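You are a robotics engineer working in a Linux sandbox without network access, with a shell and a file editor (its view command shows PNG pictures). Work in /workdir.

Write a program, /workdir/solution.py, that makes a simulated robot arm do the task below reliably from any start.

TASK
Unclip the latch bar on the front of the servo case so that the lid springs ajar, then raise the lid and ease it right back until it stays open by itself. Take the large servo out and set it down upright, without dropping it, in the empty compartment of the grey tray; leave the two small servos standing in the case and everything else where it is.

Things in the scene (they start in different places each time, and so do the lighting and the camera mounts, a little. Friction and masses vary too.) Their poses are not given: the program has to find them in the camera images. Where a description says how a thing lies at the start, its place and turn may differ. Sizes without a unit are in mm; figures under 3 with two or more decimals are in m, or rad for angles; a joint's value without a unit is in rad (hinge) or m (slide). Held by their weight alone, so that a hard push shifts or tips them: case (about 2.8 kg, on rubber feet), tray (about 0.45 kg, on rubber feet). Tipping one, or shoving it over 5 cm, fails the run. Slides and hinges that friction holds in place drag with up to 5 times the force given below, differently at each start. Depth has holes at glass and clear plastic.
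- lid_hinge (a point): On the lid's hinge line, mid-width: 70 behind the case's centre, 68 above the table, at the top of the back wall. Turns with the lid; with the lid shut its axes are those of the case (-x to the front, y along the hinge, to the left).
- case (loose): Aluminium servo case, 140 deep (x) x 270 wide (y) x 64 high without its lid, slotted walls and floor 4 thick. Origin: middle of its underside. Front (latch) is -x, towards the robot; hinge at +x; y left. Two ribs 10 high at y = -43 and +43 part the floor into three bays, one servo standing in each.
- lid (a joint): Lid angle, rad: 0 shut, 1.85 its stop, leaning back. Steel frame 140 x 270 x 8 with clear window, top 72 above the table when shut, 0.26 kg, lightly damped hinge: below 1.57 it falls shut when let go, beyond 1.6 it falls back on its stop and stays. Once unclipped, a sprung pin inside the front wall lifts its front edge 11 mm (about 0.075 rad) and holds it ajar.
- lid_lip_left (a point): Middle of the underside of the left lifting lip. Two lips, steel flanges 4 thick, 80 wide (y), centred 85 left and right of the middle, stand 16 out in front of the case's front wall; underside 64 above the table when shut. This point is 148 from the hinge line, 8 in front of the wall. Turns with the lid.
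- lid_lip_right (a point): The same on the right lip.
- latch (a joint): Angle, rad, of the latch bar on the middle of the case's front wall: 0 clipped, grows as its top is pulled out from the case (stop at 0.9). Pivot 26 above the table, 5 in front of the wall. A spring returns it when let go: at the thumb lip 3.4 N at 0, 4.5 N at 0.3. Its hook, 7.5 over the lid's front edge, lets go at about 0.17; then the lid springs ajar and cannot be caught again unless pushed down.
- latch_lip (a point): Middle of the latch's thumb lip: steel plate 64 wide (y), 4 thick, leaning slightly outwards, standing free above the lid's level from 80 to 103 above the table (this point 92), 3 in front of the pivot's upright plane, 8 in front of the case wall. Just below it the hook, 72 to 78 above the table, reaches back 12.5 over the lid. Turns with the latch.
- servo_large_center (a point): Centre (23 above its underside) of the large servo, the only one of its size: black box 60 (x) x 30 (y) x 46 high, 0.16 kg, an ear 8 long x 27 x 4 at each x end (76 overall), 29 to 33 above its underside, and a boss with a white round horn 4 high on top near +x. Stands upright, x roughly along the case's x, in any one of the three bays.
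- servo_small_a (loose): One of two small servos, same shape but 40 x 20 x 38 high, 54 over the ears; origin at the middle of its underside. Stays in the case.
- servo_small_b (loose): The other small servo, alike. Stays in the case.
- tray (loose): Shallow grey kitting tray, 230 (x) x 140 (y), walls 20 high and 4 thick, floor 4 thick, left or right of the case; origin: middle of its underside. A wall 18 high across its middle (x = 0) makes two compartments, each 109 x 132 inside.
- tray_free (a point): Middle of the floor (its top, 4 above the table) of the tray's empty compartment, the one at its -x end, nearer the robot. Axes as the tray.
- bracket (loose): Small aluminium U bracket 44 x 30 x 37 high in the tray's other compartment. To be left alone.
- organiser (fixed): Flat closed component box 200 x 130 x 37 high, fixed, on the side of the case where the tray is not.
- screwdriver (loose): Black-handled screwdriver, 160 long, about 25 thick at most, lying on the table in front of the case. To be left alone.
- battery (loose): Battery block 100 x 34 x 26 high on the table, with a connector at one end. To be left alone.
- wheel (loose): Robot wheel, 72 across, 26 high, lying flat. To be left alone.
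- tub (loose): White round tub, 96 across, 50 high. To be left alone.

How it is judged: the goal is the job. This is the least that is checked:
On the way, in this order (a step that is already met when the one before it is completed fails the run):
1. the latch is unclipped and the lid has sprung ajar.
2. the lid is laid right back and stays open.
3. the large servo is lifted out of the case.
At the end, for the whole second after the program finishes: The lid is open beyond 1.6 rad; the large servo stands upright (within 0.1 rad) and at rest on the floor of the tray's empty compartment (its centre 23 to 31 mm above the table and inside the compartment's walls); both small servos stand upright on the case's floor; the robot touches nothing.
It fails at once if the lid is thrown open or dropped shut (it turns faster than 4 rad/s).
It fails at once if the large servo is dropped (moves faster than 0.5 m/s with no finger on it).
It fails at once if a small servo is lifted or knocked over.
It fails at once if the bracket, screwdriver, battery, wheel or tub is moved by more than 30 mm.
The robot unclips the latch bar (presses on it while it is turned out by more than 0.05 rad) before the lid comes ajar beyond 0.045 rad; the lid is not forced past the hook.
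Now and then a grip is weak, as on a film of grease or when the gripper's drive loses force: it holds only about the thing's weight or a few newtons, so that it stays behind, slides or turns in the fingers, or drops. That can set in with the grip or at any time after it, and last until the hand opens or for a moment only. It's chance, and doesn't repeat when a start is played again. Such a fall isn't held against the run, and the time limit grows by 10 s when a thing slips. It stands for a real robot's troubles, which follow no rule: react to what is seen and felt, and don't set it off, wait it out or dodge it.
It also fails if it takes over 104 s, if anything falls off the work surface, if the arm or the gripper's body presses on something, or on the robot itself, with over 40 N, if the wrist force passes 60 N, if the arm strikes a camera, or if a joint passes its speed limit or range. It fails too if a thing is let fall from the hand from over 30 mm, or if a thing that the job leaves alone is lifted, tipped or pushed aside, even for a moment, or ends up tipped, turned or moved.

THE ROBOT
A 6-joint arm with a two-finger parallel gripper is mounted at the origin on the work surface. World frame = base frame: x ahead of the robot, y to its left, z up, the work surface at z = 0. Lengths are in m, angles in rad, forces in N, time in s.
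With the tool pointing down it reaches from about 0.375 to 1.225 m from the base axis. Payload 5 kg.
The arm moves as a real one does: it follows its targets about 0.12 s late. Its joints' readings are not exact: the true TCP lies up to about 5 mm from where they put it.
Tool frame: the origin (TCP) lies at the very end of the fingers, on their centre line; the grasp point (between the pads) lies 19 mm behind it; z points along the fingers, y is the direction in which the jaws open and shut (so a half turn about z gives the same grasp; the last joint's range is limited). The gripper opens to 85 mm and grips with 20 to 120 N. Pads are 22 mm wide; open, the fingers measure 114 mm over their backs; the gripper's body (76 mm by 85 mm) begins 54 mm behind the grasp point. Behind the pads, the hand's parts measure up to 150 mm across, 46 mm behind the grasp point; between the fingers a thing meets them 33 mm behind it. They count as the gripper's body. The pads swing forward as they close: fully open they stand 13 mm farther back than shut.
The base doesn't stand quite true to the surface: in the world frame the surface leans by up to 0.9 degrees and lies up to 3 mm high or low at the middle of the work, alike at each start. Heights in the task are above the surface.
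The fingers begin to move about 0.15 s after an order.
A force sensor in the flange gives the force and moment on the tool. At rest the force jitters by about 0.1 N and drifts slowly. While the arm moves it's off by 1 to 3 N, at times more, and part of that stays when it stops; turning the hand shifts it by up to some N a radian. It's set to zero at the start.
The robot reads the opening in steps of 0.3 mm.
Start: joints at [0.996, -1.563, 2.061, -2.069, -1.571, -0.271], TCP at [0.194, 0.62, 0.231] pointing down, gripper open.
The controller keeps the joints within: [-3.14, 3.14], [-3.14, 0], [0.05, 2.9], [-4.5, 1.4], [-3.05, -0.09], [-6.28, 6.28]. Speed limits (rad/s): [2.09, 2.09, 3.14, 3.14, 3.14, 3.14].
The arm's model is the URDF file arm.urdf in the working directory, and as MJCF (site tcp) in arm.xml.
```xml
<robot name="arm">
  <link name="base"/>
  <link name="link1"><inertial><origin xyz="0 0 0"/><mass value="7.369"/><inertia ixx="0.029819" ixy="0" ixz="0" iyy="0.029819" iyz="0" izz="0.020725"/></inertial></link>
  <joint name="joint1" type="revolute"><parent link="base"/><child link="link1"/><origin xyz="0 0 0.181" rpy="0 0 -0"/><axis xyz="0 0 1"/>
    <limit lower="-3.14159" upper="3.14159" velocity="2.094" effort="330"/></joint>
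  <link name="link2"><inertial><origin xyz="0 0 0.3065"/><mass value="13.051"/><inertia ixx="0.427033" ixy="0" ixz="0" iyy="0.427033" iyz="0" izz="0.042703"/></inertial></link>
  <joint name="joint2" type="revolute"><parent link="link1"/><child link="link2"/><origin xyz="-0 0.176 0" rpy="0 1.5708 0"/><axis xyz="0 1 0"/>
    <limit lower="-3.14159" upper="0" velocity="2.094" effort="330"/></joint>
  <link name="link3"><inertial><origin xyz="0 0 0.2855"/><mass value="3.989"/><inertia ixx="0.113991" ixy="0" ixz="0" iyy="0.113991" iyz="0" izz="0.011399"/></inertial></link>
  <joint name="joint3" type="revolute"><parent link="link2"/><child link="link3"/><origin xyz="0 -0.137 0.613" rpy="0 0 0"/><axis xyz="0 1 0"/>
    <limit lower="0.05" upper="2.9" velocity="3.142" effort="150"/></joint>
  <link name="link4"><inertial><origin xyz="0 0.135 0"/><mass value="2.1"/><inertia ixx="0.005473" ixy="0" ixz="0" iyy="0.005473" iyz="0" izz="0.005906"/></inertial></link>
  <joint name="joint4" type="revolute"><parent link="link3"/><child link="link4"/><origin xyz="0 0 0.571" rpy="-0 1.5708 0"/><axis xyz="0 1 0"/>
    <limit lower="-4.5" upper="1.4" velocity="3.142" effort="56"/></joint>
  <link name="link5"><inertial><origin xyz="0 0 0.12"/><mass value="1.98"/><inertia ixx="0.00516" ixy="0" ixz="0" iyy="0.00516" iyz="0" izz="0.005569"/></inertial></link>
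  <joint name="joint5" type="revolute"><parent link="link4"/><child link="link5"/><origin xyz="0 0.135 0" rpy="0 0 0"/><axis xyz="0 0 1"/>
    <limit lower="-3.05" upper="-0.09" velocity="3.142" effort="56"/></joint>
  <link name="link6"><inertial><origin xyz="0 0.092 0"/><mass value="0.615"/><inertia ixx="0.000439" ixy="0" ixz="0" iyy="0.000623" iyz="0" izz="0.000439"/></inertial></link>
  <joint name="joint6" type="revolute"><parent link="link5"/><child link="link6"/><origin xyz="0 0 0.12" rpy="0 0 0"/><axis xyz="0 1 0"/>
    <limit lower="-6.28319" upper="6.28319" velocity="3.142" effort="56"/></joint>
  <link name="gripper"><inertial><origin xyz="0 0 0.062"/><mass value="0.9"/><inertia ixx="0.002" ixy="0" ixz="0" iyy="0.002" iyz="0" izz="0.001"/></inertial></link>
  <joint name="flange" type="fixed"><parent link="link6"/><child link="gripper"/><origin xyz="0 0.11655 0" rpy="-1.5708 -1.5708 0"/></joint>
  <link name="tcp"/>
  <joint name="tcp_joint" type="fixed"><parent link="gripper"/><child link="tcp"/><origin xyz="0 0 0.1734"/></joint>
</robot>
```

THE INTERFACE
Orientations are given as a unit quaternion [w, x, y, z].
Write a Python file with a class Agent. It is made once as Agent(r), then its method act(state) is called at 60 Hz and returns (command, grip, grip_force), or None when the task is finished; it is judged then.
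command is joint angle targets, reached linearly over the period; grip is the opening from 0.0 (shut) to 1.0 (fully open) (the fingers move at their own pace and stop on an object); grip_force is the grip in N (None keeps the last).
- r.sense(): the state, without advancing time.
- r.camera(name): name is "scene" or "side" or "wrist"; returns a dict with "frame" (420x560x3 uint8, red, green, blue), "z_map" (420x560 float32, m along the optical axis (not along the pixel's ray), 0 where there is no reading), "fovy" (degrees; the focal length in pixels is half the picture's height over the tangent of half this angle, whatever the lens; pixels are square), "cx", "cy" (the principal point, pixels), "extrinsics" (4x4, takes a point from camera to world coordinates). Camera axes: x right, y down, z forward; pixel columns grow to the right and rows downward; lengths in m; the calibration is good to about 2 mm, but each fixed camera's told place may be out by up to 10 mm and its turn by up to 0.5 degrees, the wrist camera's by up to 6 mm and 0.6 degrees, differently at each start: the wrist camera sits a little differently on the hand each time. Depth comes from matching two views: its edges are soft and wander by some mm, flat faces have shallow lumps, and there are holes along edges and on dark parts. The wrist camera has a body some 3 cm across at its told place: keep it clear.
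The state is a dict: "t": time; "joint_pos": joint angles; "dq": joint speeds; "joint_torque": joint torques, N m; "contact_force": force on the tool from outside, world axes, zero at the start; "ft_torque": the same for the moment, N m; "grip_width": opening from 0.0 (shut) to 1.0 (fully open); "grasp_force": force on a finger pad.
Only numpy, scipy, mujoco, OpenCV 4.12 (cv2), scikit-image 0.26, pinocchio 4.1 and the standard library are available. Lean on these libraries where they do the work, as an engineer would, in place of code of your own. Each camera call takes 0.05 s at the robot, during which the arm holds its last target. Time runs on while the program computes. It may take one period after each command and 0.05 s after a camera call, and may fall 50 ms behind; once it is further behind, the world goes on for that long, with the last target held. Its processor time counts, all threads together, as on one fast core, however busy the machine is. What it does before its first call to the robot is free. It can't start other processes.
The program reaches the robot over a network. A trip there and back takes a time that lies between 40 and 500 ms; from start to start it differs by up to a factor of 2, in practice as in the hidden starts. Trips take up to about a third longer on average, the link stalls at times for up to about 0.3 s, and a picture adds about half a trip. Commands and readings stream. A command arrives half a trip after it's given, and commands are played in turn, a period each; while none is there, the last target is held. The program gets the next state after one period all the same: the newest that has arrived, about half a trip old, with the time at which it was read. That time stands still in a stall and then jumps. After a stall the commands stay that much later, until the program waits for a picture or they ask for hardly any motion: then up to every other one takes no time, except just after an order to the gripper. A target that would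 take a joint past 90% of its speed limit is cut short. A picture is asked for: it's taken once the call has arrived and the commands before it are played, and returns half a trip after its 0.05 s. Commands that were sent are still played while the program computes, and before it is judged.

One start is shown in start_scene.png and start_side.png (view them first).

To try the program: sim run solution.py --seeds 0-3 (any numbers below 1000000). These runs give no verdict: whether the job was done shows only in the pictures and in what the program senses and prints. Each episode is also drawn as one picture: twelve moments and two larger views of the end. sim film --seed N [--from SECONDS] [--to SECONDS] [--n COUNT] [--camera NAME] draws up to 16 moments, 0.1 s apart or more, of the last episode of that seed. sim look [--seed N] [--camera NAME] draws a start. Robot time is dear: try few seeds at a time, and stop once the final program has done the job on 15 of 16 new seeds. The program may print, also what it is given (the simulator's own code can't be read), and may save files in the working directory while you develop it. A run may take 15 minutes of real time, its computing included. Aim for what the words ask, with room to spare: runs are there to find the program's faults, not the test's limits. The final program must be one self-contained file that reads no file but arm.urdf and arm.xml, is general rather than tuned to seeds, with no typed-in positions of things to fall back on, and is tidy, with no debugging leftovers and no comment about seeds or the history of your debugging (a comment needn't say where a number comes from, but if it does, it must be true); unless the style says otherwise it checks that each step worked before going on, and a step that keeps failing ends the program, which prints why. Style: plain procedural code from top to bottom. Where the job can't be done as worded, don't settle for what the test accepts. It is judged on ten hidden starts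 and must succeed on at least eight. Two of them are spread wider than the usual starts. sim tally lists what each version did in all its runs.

View /workdir/start_scene.png

View /workdir/start_side.png

```bash
cd /workdir; ls -la; cat arm.xml; sim --help; sim run --help; nproc; python -V
```

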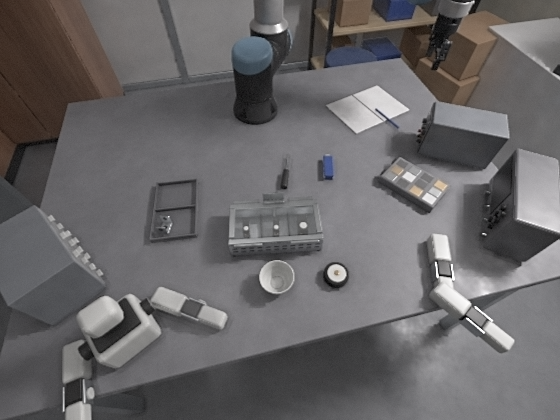

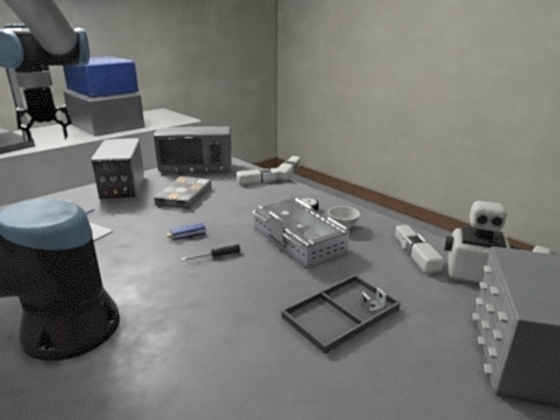

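```text
total 628
drwxr-xr-x  3 agent agent   4096 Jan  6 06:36 .
drwxr-xr-x 23 root  root    4096 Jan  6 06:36 ..
-rw-r--r--  1 agent agent   2861 Jan  1  1970 arm.urdf
-rw-r--r--  1 agent agent   1916 Jan  1  1970 arm.xml
drwxr-xr-x  2 agent agent   4096 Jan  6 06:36 pics
-rw-r--r--  1 agent agent 305019 Jan  1  1970 start_scene.png
-rw-r--r--  1 agent agent 313808 Jan  1  1970 start_side.png
<mujoco model="arm">
  <compiler angle="radian" eulerseq="XYZ"/>
  <worldbody>
    <body name="link1" pos="0 0 0.181" euler="0 0 -0">
      <joint name="joint1" axis="0 0 1" range="-3.14159 3.14159" armature="7.38"/>
      <inertial pos="0 0 0" mass="7.369" fullinertia="0.029819 0.029819 0.020725 0 0 0"/>
      <body name="link2" pos="-0 0.176 0" euler="0 1.5708 0">
        <joint name="joint2" axis="0 1 0" range="-3.14159 0" armature="7.38"/>
        <inertial pos="0 0 0.3065" mass="13.051" fullinertia="0.427033 0.427033 0.042703 0 0 0"/>
        <body name="link3" pos="0 -0.137 0.613" euler="0 0 0">
          <joint name="joint3" axis="0 1 0" range="0.05 2.9" armature="2.77"/>
          <inertial pos="0 0 0.2855" mass="3.989" fullinertia="0.113991 0.113991 0.011399 0 0 0"/>
          <body name="link4" pos="0 0 0.571" euler="-0 1.5708 0">
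            <joint name="joint4" axis="0 1 0" range="-4.5 1.4" armature="0.847"/>
            <inertial pos="0 0.135 0" mass="2.1" fullinertia="0.005473 0.005473 0.005906 0 0 0"/>
            <body name="link5" pos="0 0.135 0" euler="0 0 0">
              <joint name="joint5" axis="0 0 1" range="-3.05 -0.09" armature="0.839"/>
              <inertial pos="0 0 0.12" mass="1.98" fullinertia="0.00516 0.00516 0.005569 0 0 0"/>
              <body name="link6" pos="0 0 0.12" euler="0 0 0">
                <joint name="joint6" axis="0 1 0" range="-6.28319 6.28319" armature="0.833"/>
                <inertial pos="0 0.092 0" mass="0.615" fullinertia="0.000439 0.000623 0.000439 0 0 0"/>
                <body name="gripper" pos="0 0.11655 0" euler="-1.5708 -1.5708 0">
                  <inertial pos="0 0 0.062" mass="0.9" diaginertia="0.002 0.002 0.001"/>
                  <site name="tcp" pos="0 0 0.1734"/>
                </body>
              </body>
            </body>
          </body>
        </body>
      </body>
    </body>
  </worldbody>
</mujoco>usage: sim [-h] {run,look,film,tally} ...

positional arguments:
  {run,look,film,tally}

options:
  -h, --help            show this help message and exit
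usage: sim run [-h] [--seeds SEEDS] [--film] program

positional arguments:
  program

options:
  -h, --help     show this help message and exit
  --seeds SEEDS
  --film
4
Python 3.13.15
```

```bash
cd /workdir; sim look --help; sim film --help; mkdir -p data; cat > probe0.py <<'E'
import numpy as np, pickle, time, os
class Agent:
    def __init__(s, r):
        s.r=r
        out={}
        for n in ("scene","side","wrist"):
            t0=r.sense()['t']
            out[n]=r.camera(n)
            print(n,t0,r.sense()['t'],out[n]['fovy'],out[n]['cx'],out[n]['cy'],out[n].keys());print(np.round(out[n]['extrinsics'],4))
        out['state']=r.sense(); print(out['state'])
        k=len(os.listdir('/workdir/data'))
        pickle.dump(out,open(f'/workdir/data/s{k}.pkl','wb'))
    def act(s,st): return None
E
sim run probe0.py --seeds 0-3; ls data pics
```

```text
usage: sim look [-h] [--seed SEED] [--camera CAMERA]

options:
  -h, --help       show this help message and exit
  --seed SEED
  --camera CAMERA
usage: sim film [-h] [--seed SEED] [--from START] [--to STOP] [--n N]
                [--camera CAMERA]

options:
  -h, --help       show this help message and exit
  --seed SEED
  --from START
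  --to STOP
  --n N
  --camera CAMERA
seed 0: ran (2.48 s)
  peaks (forces smoothed over 0.04 s; joint_speed as a share of its limit): {'wrist_N': 0.04, 'joint_speed': 0.0}
  printed:
    scene 0.0 0.2667 68.70681587160158 281.81116847716663 207.75686396061602 dict_keys(['frame', 'z_map', 'fovy', 'cx', 'cy', 'extrinsics'])
    [[ 0.1874  0.8297 -0.5258  1.0754]
     [ 0.9822 -0.1525  0.1094 -0.1295]
     [ 0.0106 -0.5369 -0.8436  0.8793]
     [ 0.      0.      0.      1.    ]]
    side 0.2667 0.6833 52.11097580569659 283.53054102591625 212.429412886957 dict_keys(['frame', 'z_map', 'fovy', 'cx', 'cy', 'extrinsics'])
    [[ 0.7276 -0.268   0.6314 -0.1705]
     [-0.6859 -0.2984  0.6637 -0.844 ]
     [ 0.0105 -0.9161 -0.4009  0.5624]
     [ 0.      0.      0.      1.    ]]
    wrist 0.6833 1.05 51.34497361141023 276.7054002015385 204.9403195733148 dict_keys(['frame', 'z_map', 'fovy', 'cx', 'cy', 'extrinsics'])
    [[ 9.544e-01 -2.870e-01 -8.210e-02  2.269e-01]
     [-2.985e-01 -9.183e-01 -2.602e-01  6.826e-01]
     [-8.000e-04  2.728e-01 -9.621e-01  3.745e-01]
     [ 0.000e+00  0.000e+00  0.000e+00  1.000e+00]]
    {'t': 1.05, 'joint_pos': array([ 0.99599679, -1.56330243,  2.06119991, -2.06879911, -1.57079795,
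           -0.27099063]), 'dq': array([ 0.00024509,  0.00068058,  0.0001158 , -0.00034325,  0.00078453,
           -0.00042297]), 'joint_torque': array([ 4.77034060e-01, -4.27785600e+01, -4.12023845e+01, -4.08504601e+00,
            1.93277765e-02,  3.49143345e-03]), 'contact_force': array([-0.0959976 , -0.15056042, -0.0823396 ]), 'ft_torque': array([ 0.00603982, -0.00313172,  0.00375042]), 'grasp_force': 0.0, 'grip_width': 1.001592505854801}
seed 1: ran (2.13 s)
  peaks (forces smoothed over 0.04 s; joint_speed as a share of its limit): {'wrist_N': 0.04, 'joint_speed': 0.0}
  printed:
    scene 0.0 0.2083 68.70681587160158 281.81116847716663 207.75686396061602 dict_keys(['frame', 'z_map', 'fovy', 'cx', 'cy', 'extrinsics'])
    [[ 0.2394  0.8078 -0.5386  1.0803]
     [ 0.9708 -0.1919  0.1437 -0.1497]
     [ 0.0128 -0.5573 -0.8302  0.8371]
     [ 0.      0.      0.      1.    ]]
    side 0.2083 0.4583 52.11097580569659 283.53054102591625 212.429412886957 dict_keys(['frame', 'z_map', 'fovy', 'cx', 'cy', 'extrinsics'])
    [[ 0.7165 -0.3012  0.6292 -0.1709]
     [-0.6973 -0.2834  0.6583 -0.8301]
     [-0.02   -0.9105 -0.4131  0.5773]
     [ 0.      0.      0.      1.    ]]
    wrist 0.4583 0.7167 51.34497361141023 276.7054002015385 204.9403195733148 dict_keys(['frame', 'z_map', 'fovy', 'cx', 'cy', 'extrinsics'])
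    [[ 9.544e-01 -2.870e-01 -8.210e-02  2.269e-01]
     [-2.985e-01 -9.183e-01 -2.602e-01  6.826e-01]
     [-8.000e-04  2.728e-01 -9.621e-01  3.745e-01]
     [ 0.000e+00  0.000e+00  0.000e+00  1.000e+00]]
    {'t': 0.7167, 'joint_pos': array([ 0.99599847, -1.56330157,  2.06120012, -2.06880192, -1.57079989,
           -0.2709989 ]), 'dq': array([ 1.64107105e-04,  3.72404370e-04, -1.17726571e-05,  4.23162584e-04,
           -4.13293326e-04, -5.55123400e-04]), 'joint_torque': array([ 4.88082996e-01, -4.27798378e+01, -4.12079716e+01, -4.08424530e+00,
            1.97143639e-02, -4.57303690e-03]), 'contact_force': array([-0.04849553, -0.03277106,  0.05972346]), 'ft_torque': array([ 9.17048556e-04, -2.65893288e-03, -4.32478788e-05]), 'grasp_force': 0.0, 'grip_width': 1.001592505854801}
seed 2: ran (2.77 s, 0.05 s of it while the program computed)
  peaks (forces smoothed over 0.04 s; joint_speed as a share of its limit): {'wrist_N': 0.04, 'joint_speed': 0.0}
  printed:
    scene 0.0 0.4 68.70681587160158 281.81116847716663 207.75686396061602 dict_keys(['frame', 'z_map', 'fovy', 'cx', 'cy', 'extrinsics'])
    [[ 0.1711  0.8287 -0.5329  1.0936]
     [ 0.9852 -0.1462  0.089  -0.1201]
     [-0.0041 -0.5403 -0.8415  0.8612]
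     [ 0.      0.      0.      1.    ]]
    side 0.4 0.8667 52.11097580569659 283.53054102591625 212.429412886957 dict_keys(['frame', 'z_map', 'fovy', 'cx', 'cy', 'extrinsics'])
    [[ 0.7132 -0.285   0.6405 -0.1737]
     [-0.7008 -0.31    0.6425 -0.8238]
     [ 0.0155 -0.907  -0.4208  0.5998]
     [ 0.      0.      0.      1.    ]]
    wrist 0.8667 1.325 51.34497361141023 276.7054002015385 204.9403195733148 dict_keys(['frame', 'z_map', 'fovy', 'cx', 'cy', 'extrinsics'])
    [[ 9.544e-01 -2.870e-01 -8.210e-02  2.269e-01]
     [-2.985e-01 -9.183e-01 -2.602e-01  6.826e-01]
     [-8.000e-04  2.728e-01 -9.621e-01  3.745e-01]
     [ 0.000e+00  0.000e+00  0.000e+00  1.000e+00]]
    {'t': 1.325, 'joint_pos': array([ 0.99600105, -1.56329837,  2.0612016 , -2.06879723, -1.57080012,
           -0.27100254]), 'dq': array([ 3.28409818e-04,  6.84072129e-04,  7.30641305e-05, -7.69314982e-05,
           -1.01393575e-05, -2.89985332e-04]), 'joint_torque': array([ 4.85526347e-01, -4.27697911e+01, -4.11993403e+01, -4.07931504e+00,
            9.99503160e-03, -7.75566505e-03]), 'contact_force': array([ 0.04607262, -0.02062055,  0.10022523]), 'ft_torque': array([ 0.00044882, -0.00233146,  0.00339113]), 'grasp_force': 0.0, 'grip_width': 1.001592505854801}
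seed 3: ran (2.45 s)
  peaks (forces smoothed over 0.04 s; joint_speed as a share of its limit): {'wrist_N': 0.04, 'joint_speed': 0.0}
  printed:
    scene 0.0 0.2917 68.70681587160158 281.81116847716663 207.75686396061602 dict_keys(['frame', 'z_map', 'fovy', 'cx', 'cy', 'extrinsics'])
    [[ 0.1899  0.8263 -0.5303  1.0941]
     [ 0.9818 -0.1607  0.1011 -0.1347]
     [-0.0017 -0.5399 -0.8417  0.8628]
     [ 0.      0.      0.      1.    ]]
    side 0.2917 0.6583 52.11097580569659 283.53054102591625 212.429412886957 dict_keys(['frame', 'z_map', 'fovy', 'cx', 'cy', 'extrinsics'])
    [[ 0.7131 -0.2654  0.6489 -0.191 ]
     [-0.7008 -0.2968  0.6487 -0.8163]
     [ 0.0204 -0.9173 -0.3976  0.5649]
     [ 0.      0.      0.      1.    ]]
    wrist 0.6583 1.0 51.34497361141023 276.7054002015385 204.9403195733148 dict_keys(['frame', 'z_map', 'fovy', 'cx', 'cy', 'extrinsics'])
    [[ 9.544e-01 -2.870e-01 -8.210e-02  2.269e-01]
     [-2.985e-01 -9.183e-01 -2.602e-01  6.826e-01]
     [-8.000e-04  2.728e-01 -9.621e-01  3.745e-01]
     [ 0.000e+00  0.000e+00  0.000e+00  1.000e+00]]
    {'t': 1.0, 'joint_pos': array([ 0.99600141, -1.56329687,  2.06119899, -2.0688018 , -1.5707998 ,
           -0.27099916]), 'dq': array([-3.01500950e-05, -8.20703848e-05, -3.95334266e-05, -1.14018548e-04,
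            5.80600135e-05, -5.31284630e-04]), 'joint_torque': array([ 4.88759504e-01, -4.27642113e+01, -4.11968112e+01, -4.07558849e+00,
            5.22535255e-03,  1.12827159e-02]), 'contact_force': array([-0.00966705, -0.07696722, -0.00538225]), 'ft_torque': array([0.00018107, 0.00298712, 0.00216238]), 'grasp_force': 0.0, 'grip_width': 1.001592505854801}
4 run
data:
s0.pkl
s1.pkl
s2.pkl
s3.pkl

pics:
```

```bash
cd /workdir; cat > dev.py <<'E'
import numpy as np, pickle, cv2
def cloud(c):
    z=c['z_map']; f=210/np.tan(np.radians(c['fovy'])/2)
    v,u=np.mgrid[:420,:560]
    p=np.stack([(u-c['cx'])/f*z,(v-c['cy'])/f*z,z],-1)
    E=c['extrinsics']; return p@E[:3,:3].T+E[:3,3], z>0
def hcol(c,lo=-0.01,hi=0.11):
    P,ok=cloud(c)
    h=cv2.applyColorMap(np.uint8(np.clip((P[...,2]-lo)/(hi-lo),0,1)*255),cv2.COLORMAP_TURBO); h[~ok]=0
    return h
E
python - <<'E'
from dev import *
rows=[]
for k in range(4):
    d=pickle.load(open(f'data/s{k}.pkl','rb'))
    rows.append(np.hstack([d['scene']['frame'][...,::-1],hcol(d['scene']),hcol(d['side'])]))
cv2.imwrite('v.png',np.vstack(rows))
d=pickle.load(open(f'data/s0.pkl','rb'))
cv2.imwrite('v2.png',np.hstack([d['wrist']['frame'][...,::-1],hcol(d['wrist'])]))
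import mujoco
m=mujoco.MjModel.from_xml_path('arm.xml');D=mujoco.MjData(m);D.qpos[:]=d['state']['joint_pos'];mujoco.mj_kinematics(m,D)
T=np.eye(4);T[:3,:3]=D.site_xmat[0].reshape(3,3);T[:3,3]=D.site_xpos[0]
print(T.round(4));print((np.linalg.inv(T)@d['wrist']['extrinsics']).round(4))
E
```

View /workdir/v.png

View /workdir/v2.png

```text
[[ 2.991e-01  9.542e-01  1.000e-04  1.945e-01]
 [ 9.542e-01 -2.991e-01  1.000e-04  6.203e-01]
 [ 1.000e-04  0.000e+00 -1.000e+00  2.313e-01]
 [ 0.000e+00  0.000e+00  0.000e+00  1.000e+00]]
[[ 7.000e-04 -9.620e-01 -2.729e-01  6.920e-02]
 [ 1.000e+00  8.000e-04 -6.000e-04  1.230e-02]
 [ 8.000e-04 -2.729e-01  9.620e-01 -1.432e-01]
 [ 0.000e+00  0.000e+00  0.000e+00  1.000e+00]]
```

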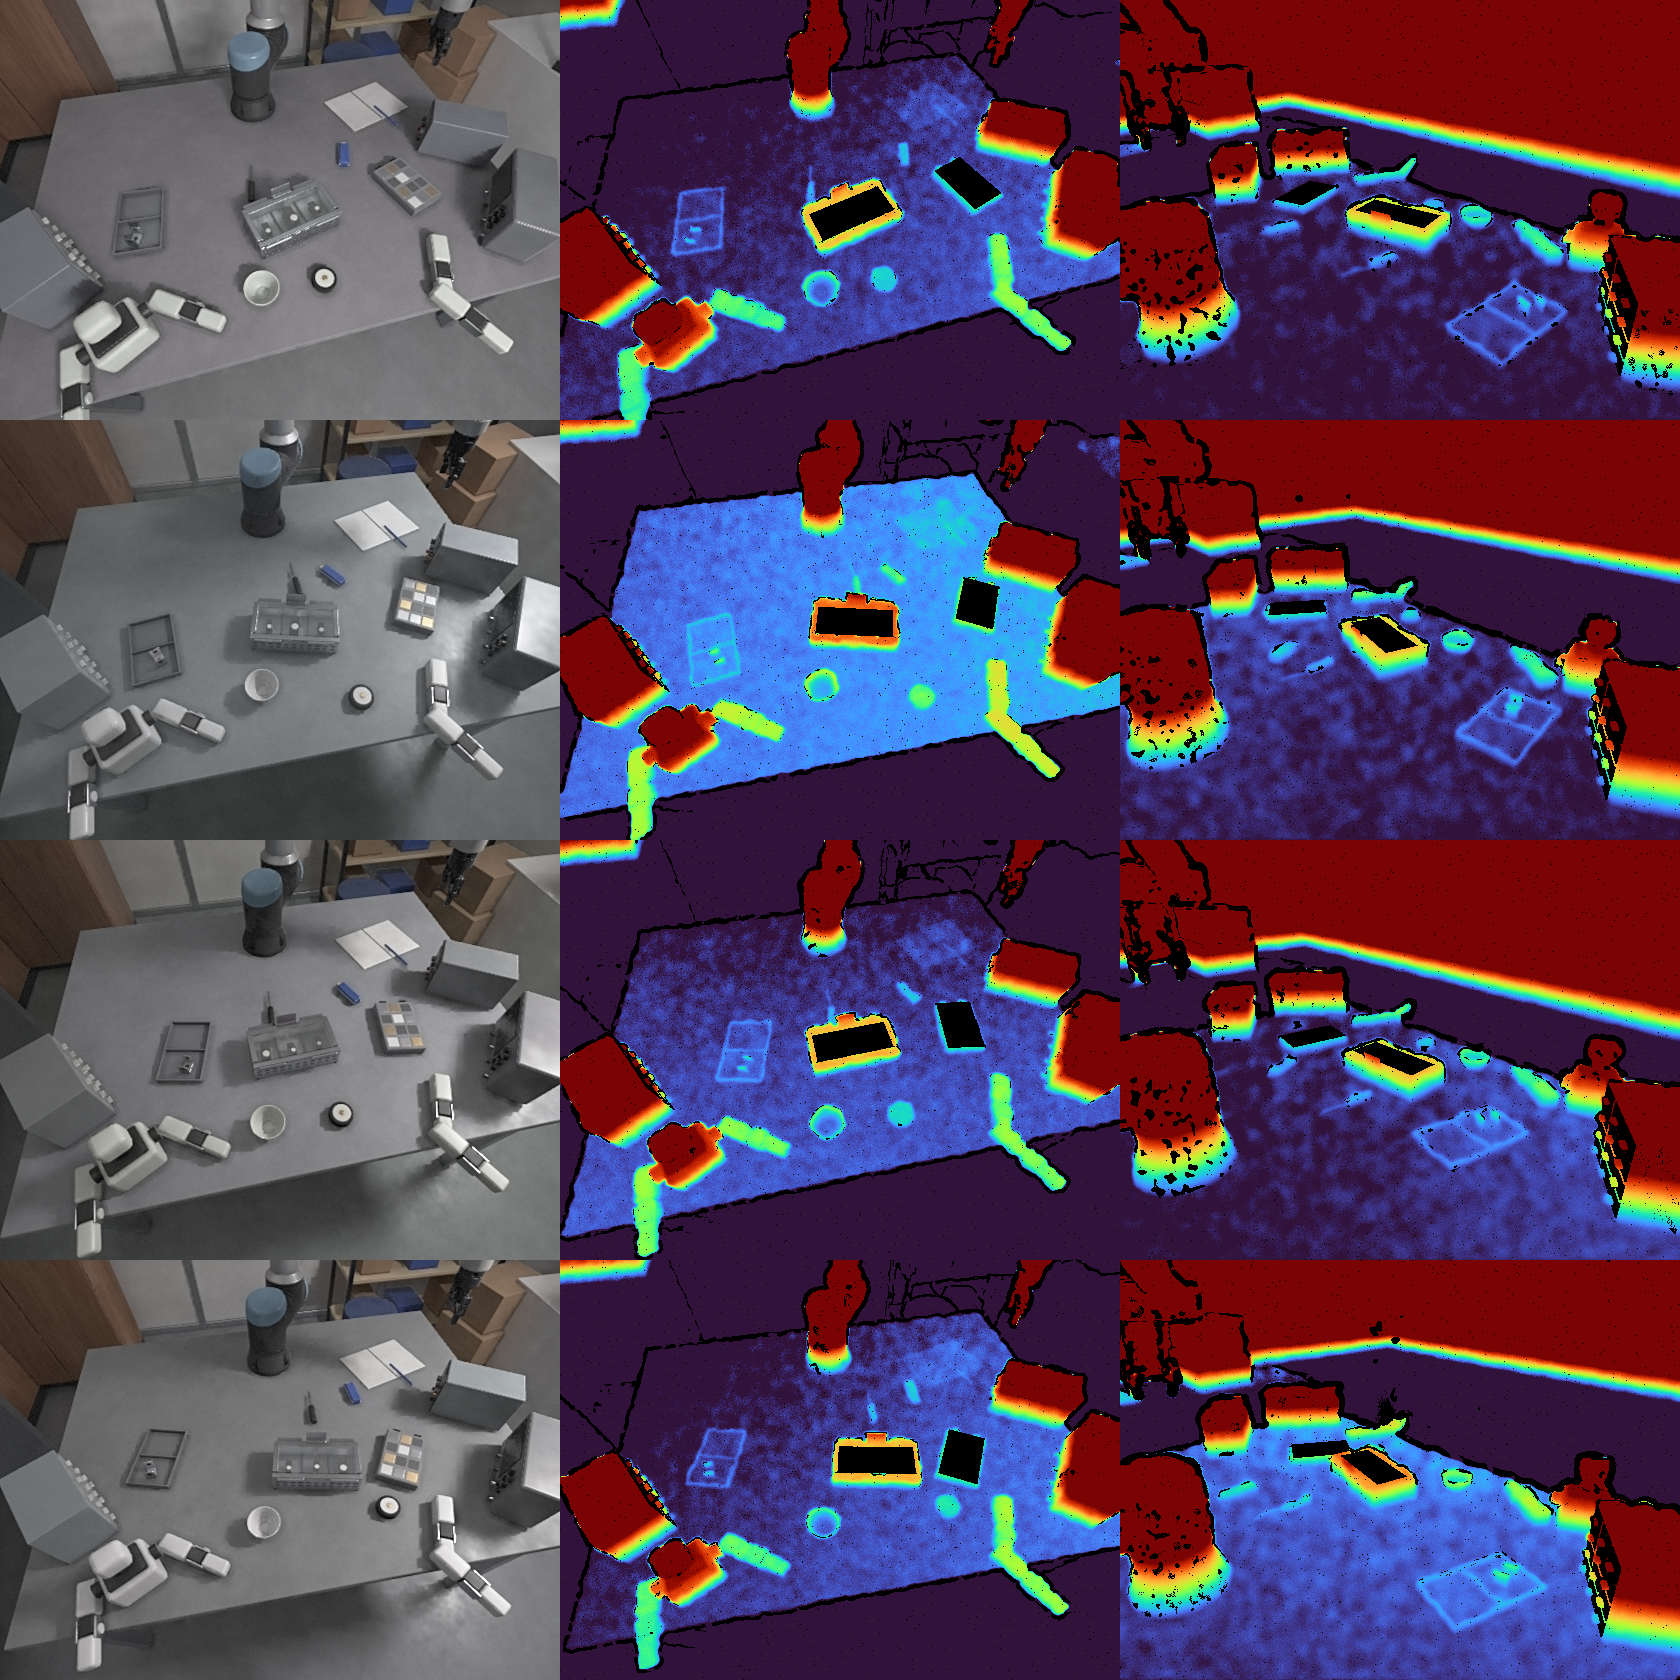

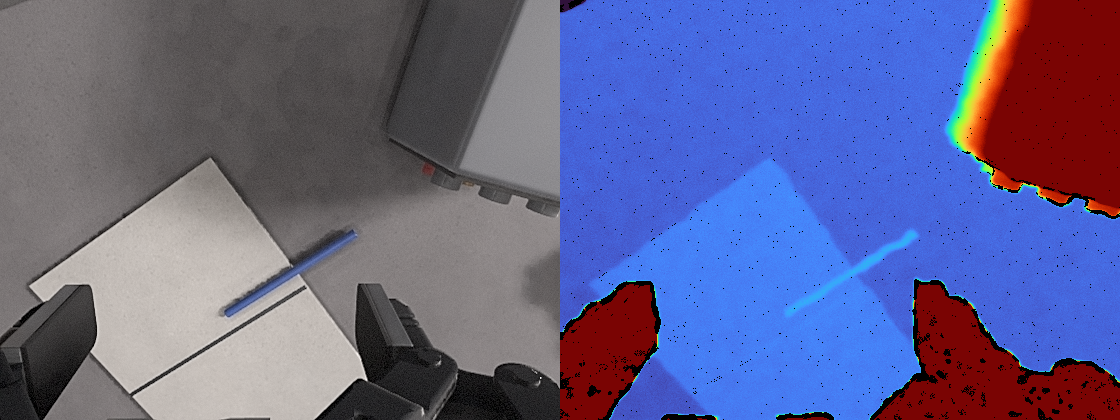

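```bash
cd /workdir; python - <<'E'
from dev import *
rows=[]
for k in range(4):
    d=pickle.load(open(f'data/s{k}.pkl','rb'))
    P,ok=cloud(d['scene']);p=P[ok]
    s=p[(p[:,0]>.25)&(p[:,0]<.9)&(abs(p[:,1])<.6)&(abs(p[:,2])<.04)]
    A=np.c_[s[:,:2],np.ones(len(s))];w=np.ones(len(s),bool)
    for t in (.02,.01,.005,.004,.003):
        c=np.linalg.lstsq(A[w],s[w,2],rcond=None)[0];w=abs(A@c-s[:,2])<t
    print(c,(A@c-s[:,2])[w].std())
    h=p[:,2]-np.c_[p[:,:2],np.ones(len(p))]@c
    H=np.full((220,320),-1.)
    i=((1.1-p[:,0])/.005).astype(int);j=((.8-p[:,1])/.005).astype(int);m=(i>=0)&(i<220)&(j>=0)&(j<320)
    np.maximum.at(H,(i[m],j[m]),h[m])
    im=cv2.applyColorMap(np.uint8(np.clip((H+.01)/.12,0,1)*255),cv2.COLORMAP_TURBO);im[H==-1]=0
    im=cv2.resize(im,None,fx=3,fy=3,interpolation=0);im[::60]=128;im[:,::60]=128
    rows.append(im)
cv2.imwrite('v.png',np.vstack([np.hstack(rows[:2]),np.hstack(rows[2:])]))
rows=[]
for k in range(4):
    d=pickle.load(open(f'data/s{k}.pkl','rb'))
    rows.append(np.hstack([cv2.resize(x[260:],None,fx=1.7,fy=1.7) for x in (d['wrist']['frame'][...,::-1],hcol(d['wrist'],.22,.32))]))
cv2.imwrite('v2.png',np.vstack(rows))
E
```

View /workdir/v.png

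View /workdir/v2.png

```text
[ 0.00968002  0.006877   -0.01005919] 0.0015148247327276252
[0.00236738 0.00813666 0.01042725] 0.0015338691763202193
[ 0.01081976 -0.00037952 -0.007772  ] 0.0015275855323397028
[ 0.00846902  0.0103291  -0.00702628] 0.0015259683729514399
```

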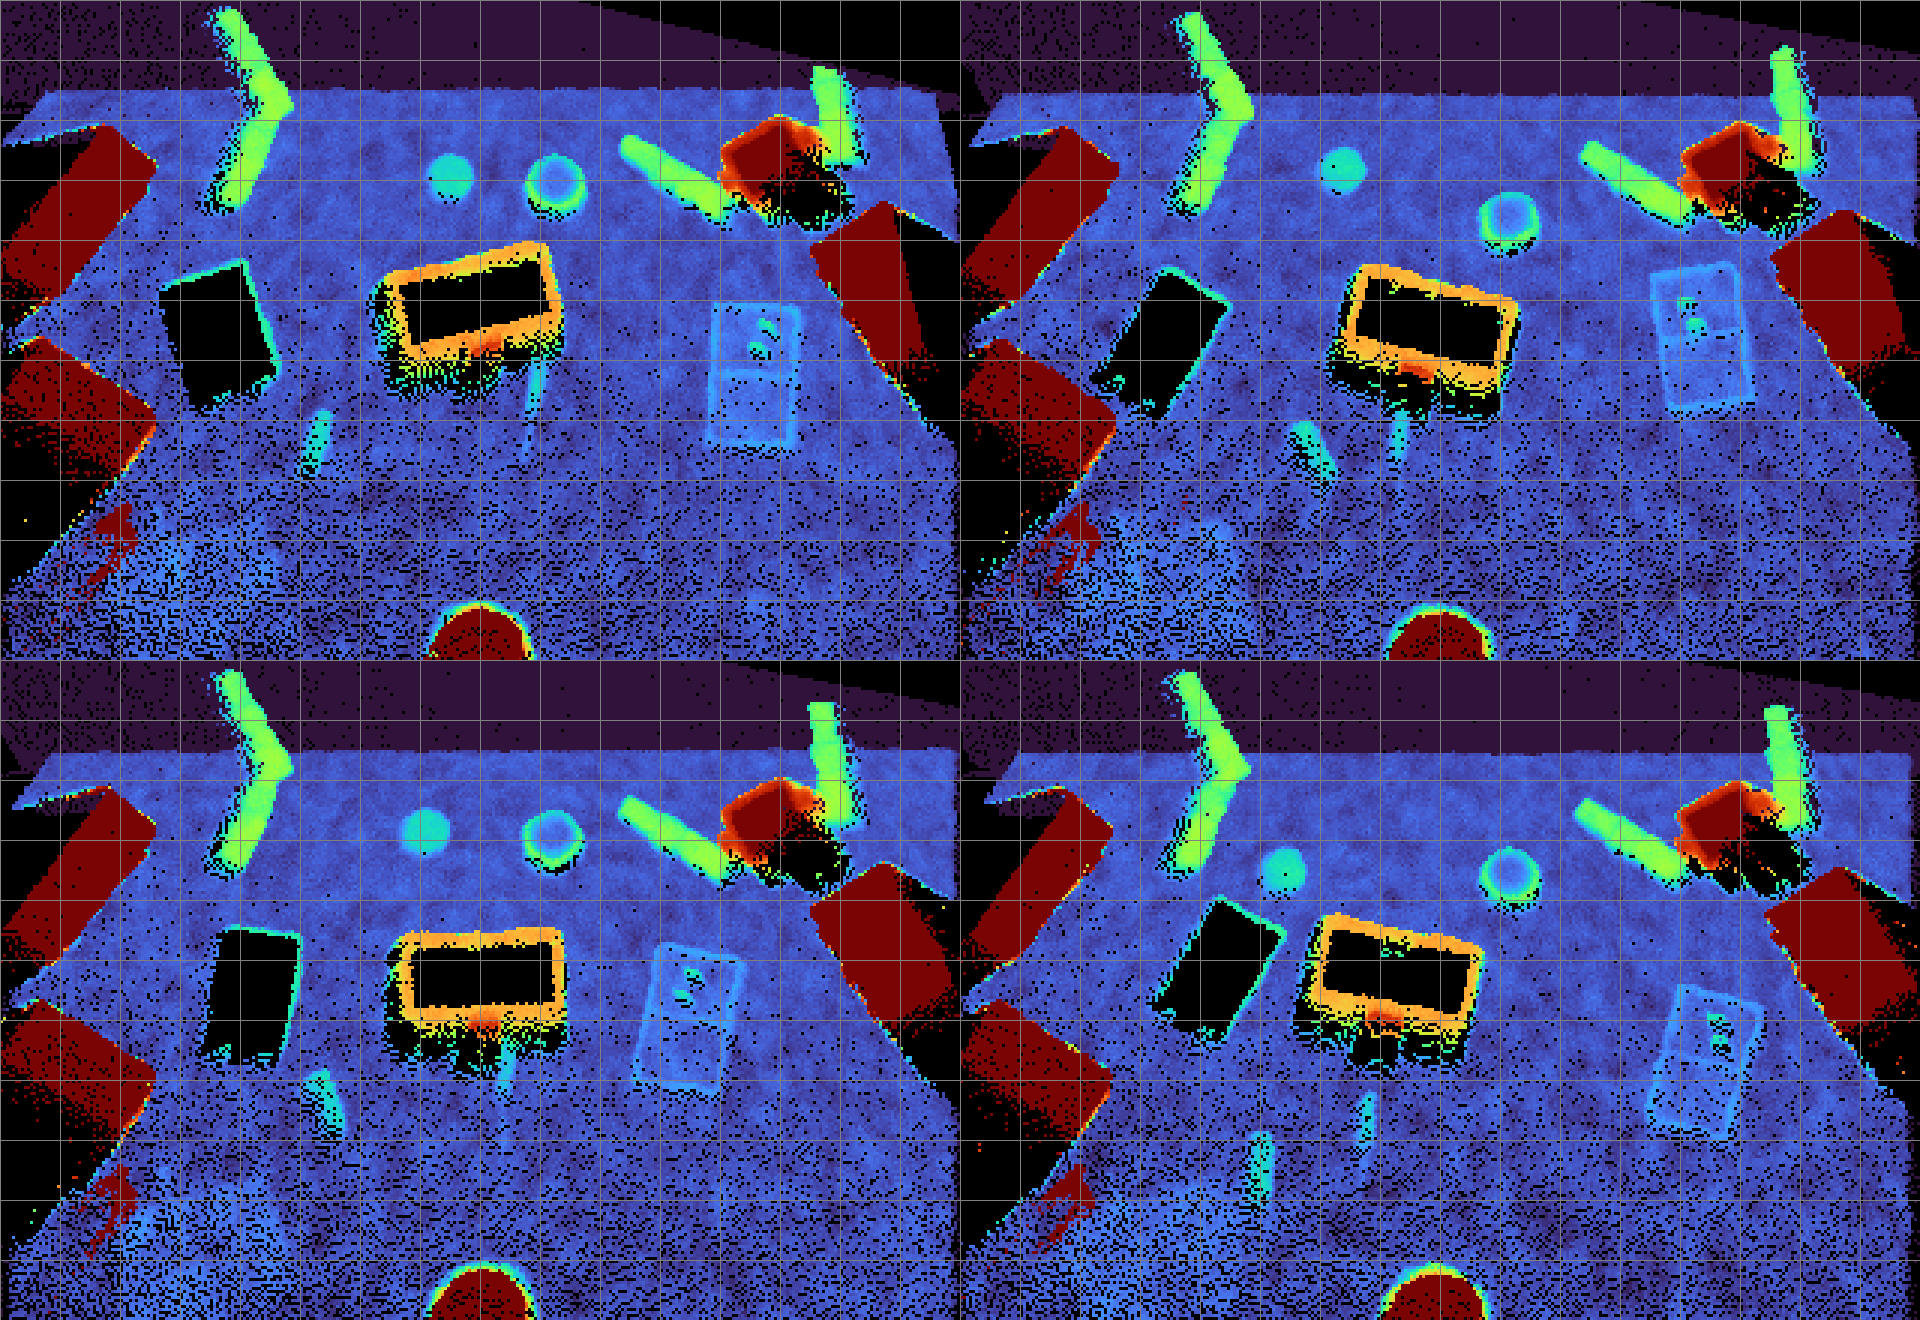

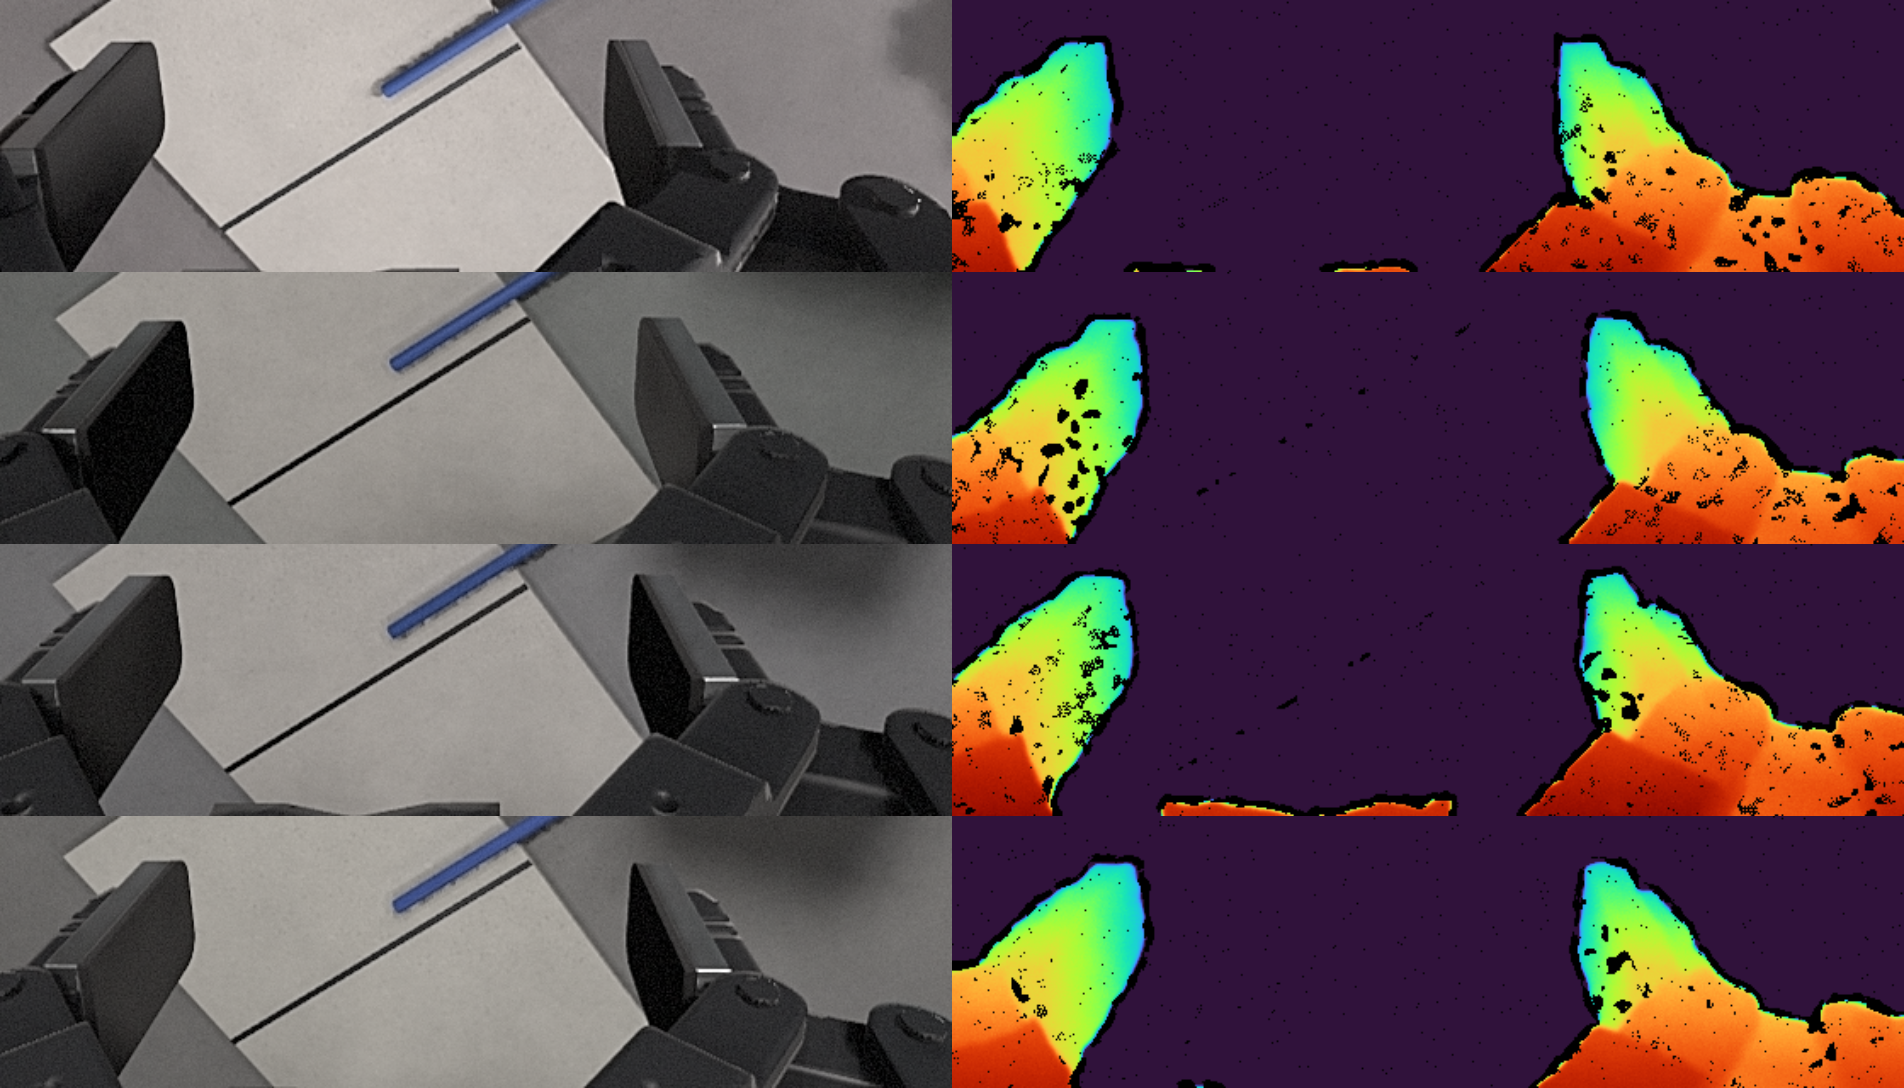

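```bash
cd /workdir; python - <<'E'
from dev import *
import mujoco
m=mujoco.MjModel.from_xml_path('arm.xml');D=mujoco.MjData(m)
rows=[]
for k in range(4):
    d=pickle.load(open(f'data/s{k}.pkl','rb'))
    D.qpos[:]=d['state']['joint_pos'];mujoco.mj_kinematics(m,D)
    P,ok=cloud(d['wrist']);p=(P[ok]-D.site_xpos[0])@D.site_xmat[0].reshape(3,3)*1000
    p=p[p[:,2]<20]
    def pl(a,b,ra,rb):
        im=np.zeros((int((rb[1]-rb[0])*5),int((ra[1]-ra[0])*5),3),np.uint8)
        for g in range(-100,100,10):
            i=int((g-rb[0])*5);j=int((g-ra[0])*5)
            if 0<=i<im.shape[0]: im[i]=(0,0,150) if g==0 else 60
            if 0<=j<im.shape[1]: im[:,j]=(0,0,150) if g==0 else 60
        i=((b-rb[0])*5).astype(int);j=((a-ra[0])*5).astype(int);s=(i>=0)&(i<im.shape[0])&(j>=0)&(j<im.shape[1]);im[i[s],j[s]]=255
        return im
    s=p[:,2]>-45
    rows.append(np.hstack([pl(p[:,1],p[:,2],(-80,80),(-70,10)),pl(p[:,0],p[:,2],(-30,30),(-70,10)),pl(p[s,1],p[s,0],(-80,80),(-40,40))]))
    q=P[ok];q=q[(abs(q[:,2])<.015)]
    g=d['wrist']['frame'].mean(2); q=P[ok&(abs(P[...,2])<.015)&(g<150)]
    A=np.c_[q[:,:2],np.ones(len(q))];w=np.ones(len(q),bool)
    for t in (.005,.003,.002,.001,.001):
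        c=np.linalg.lstsq(A[w],q[w,2],rcond=None)[0];w=abs(A@c-q[:,2])<t
    print(c[:2],c@[.2,.6,1],(A@c-q[:,2])[w].std())
cv2.imwrite('v.png',np.vstack(rows))
E
```

View /workdir/v.png

```text
[0.00715528 0.00697973] 0.004272388299213242 0.0005194436228176727
[0.00050033 0.00810694] 0.00428308560760622 0.0005217737041528135
[0.00468226 0.00728149] 0.007594124086471457 0.0005207878663848019
[0.01463772 0.00752471] 0.0028490008287506245 0.0005215147813061963
```

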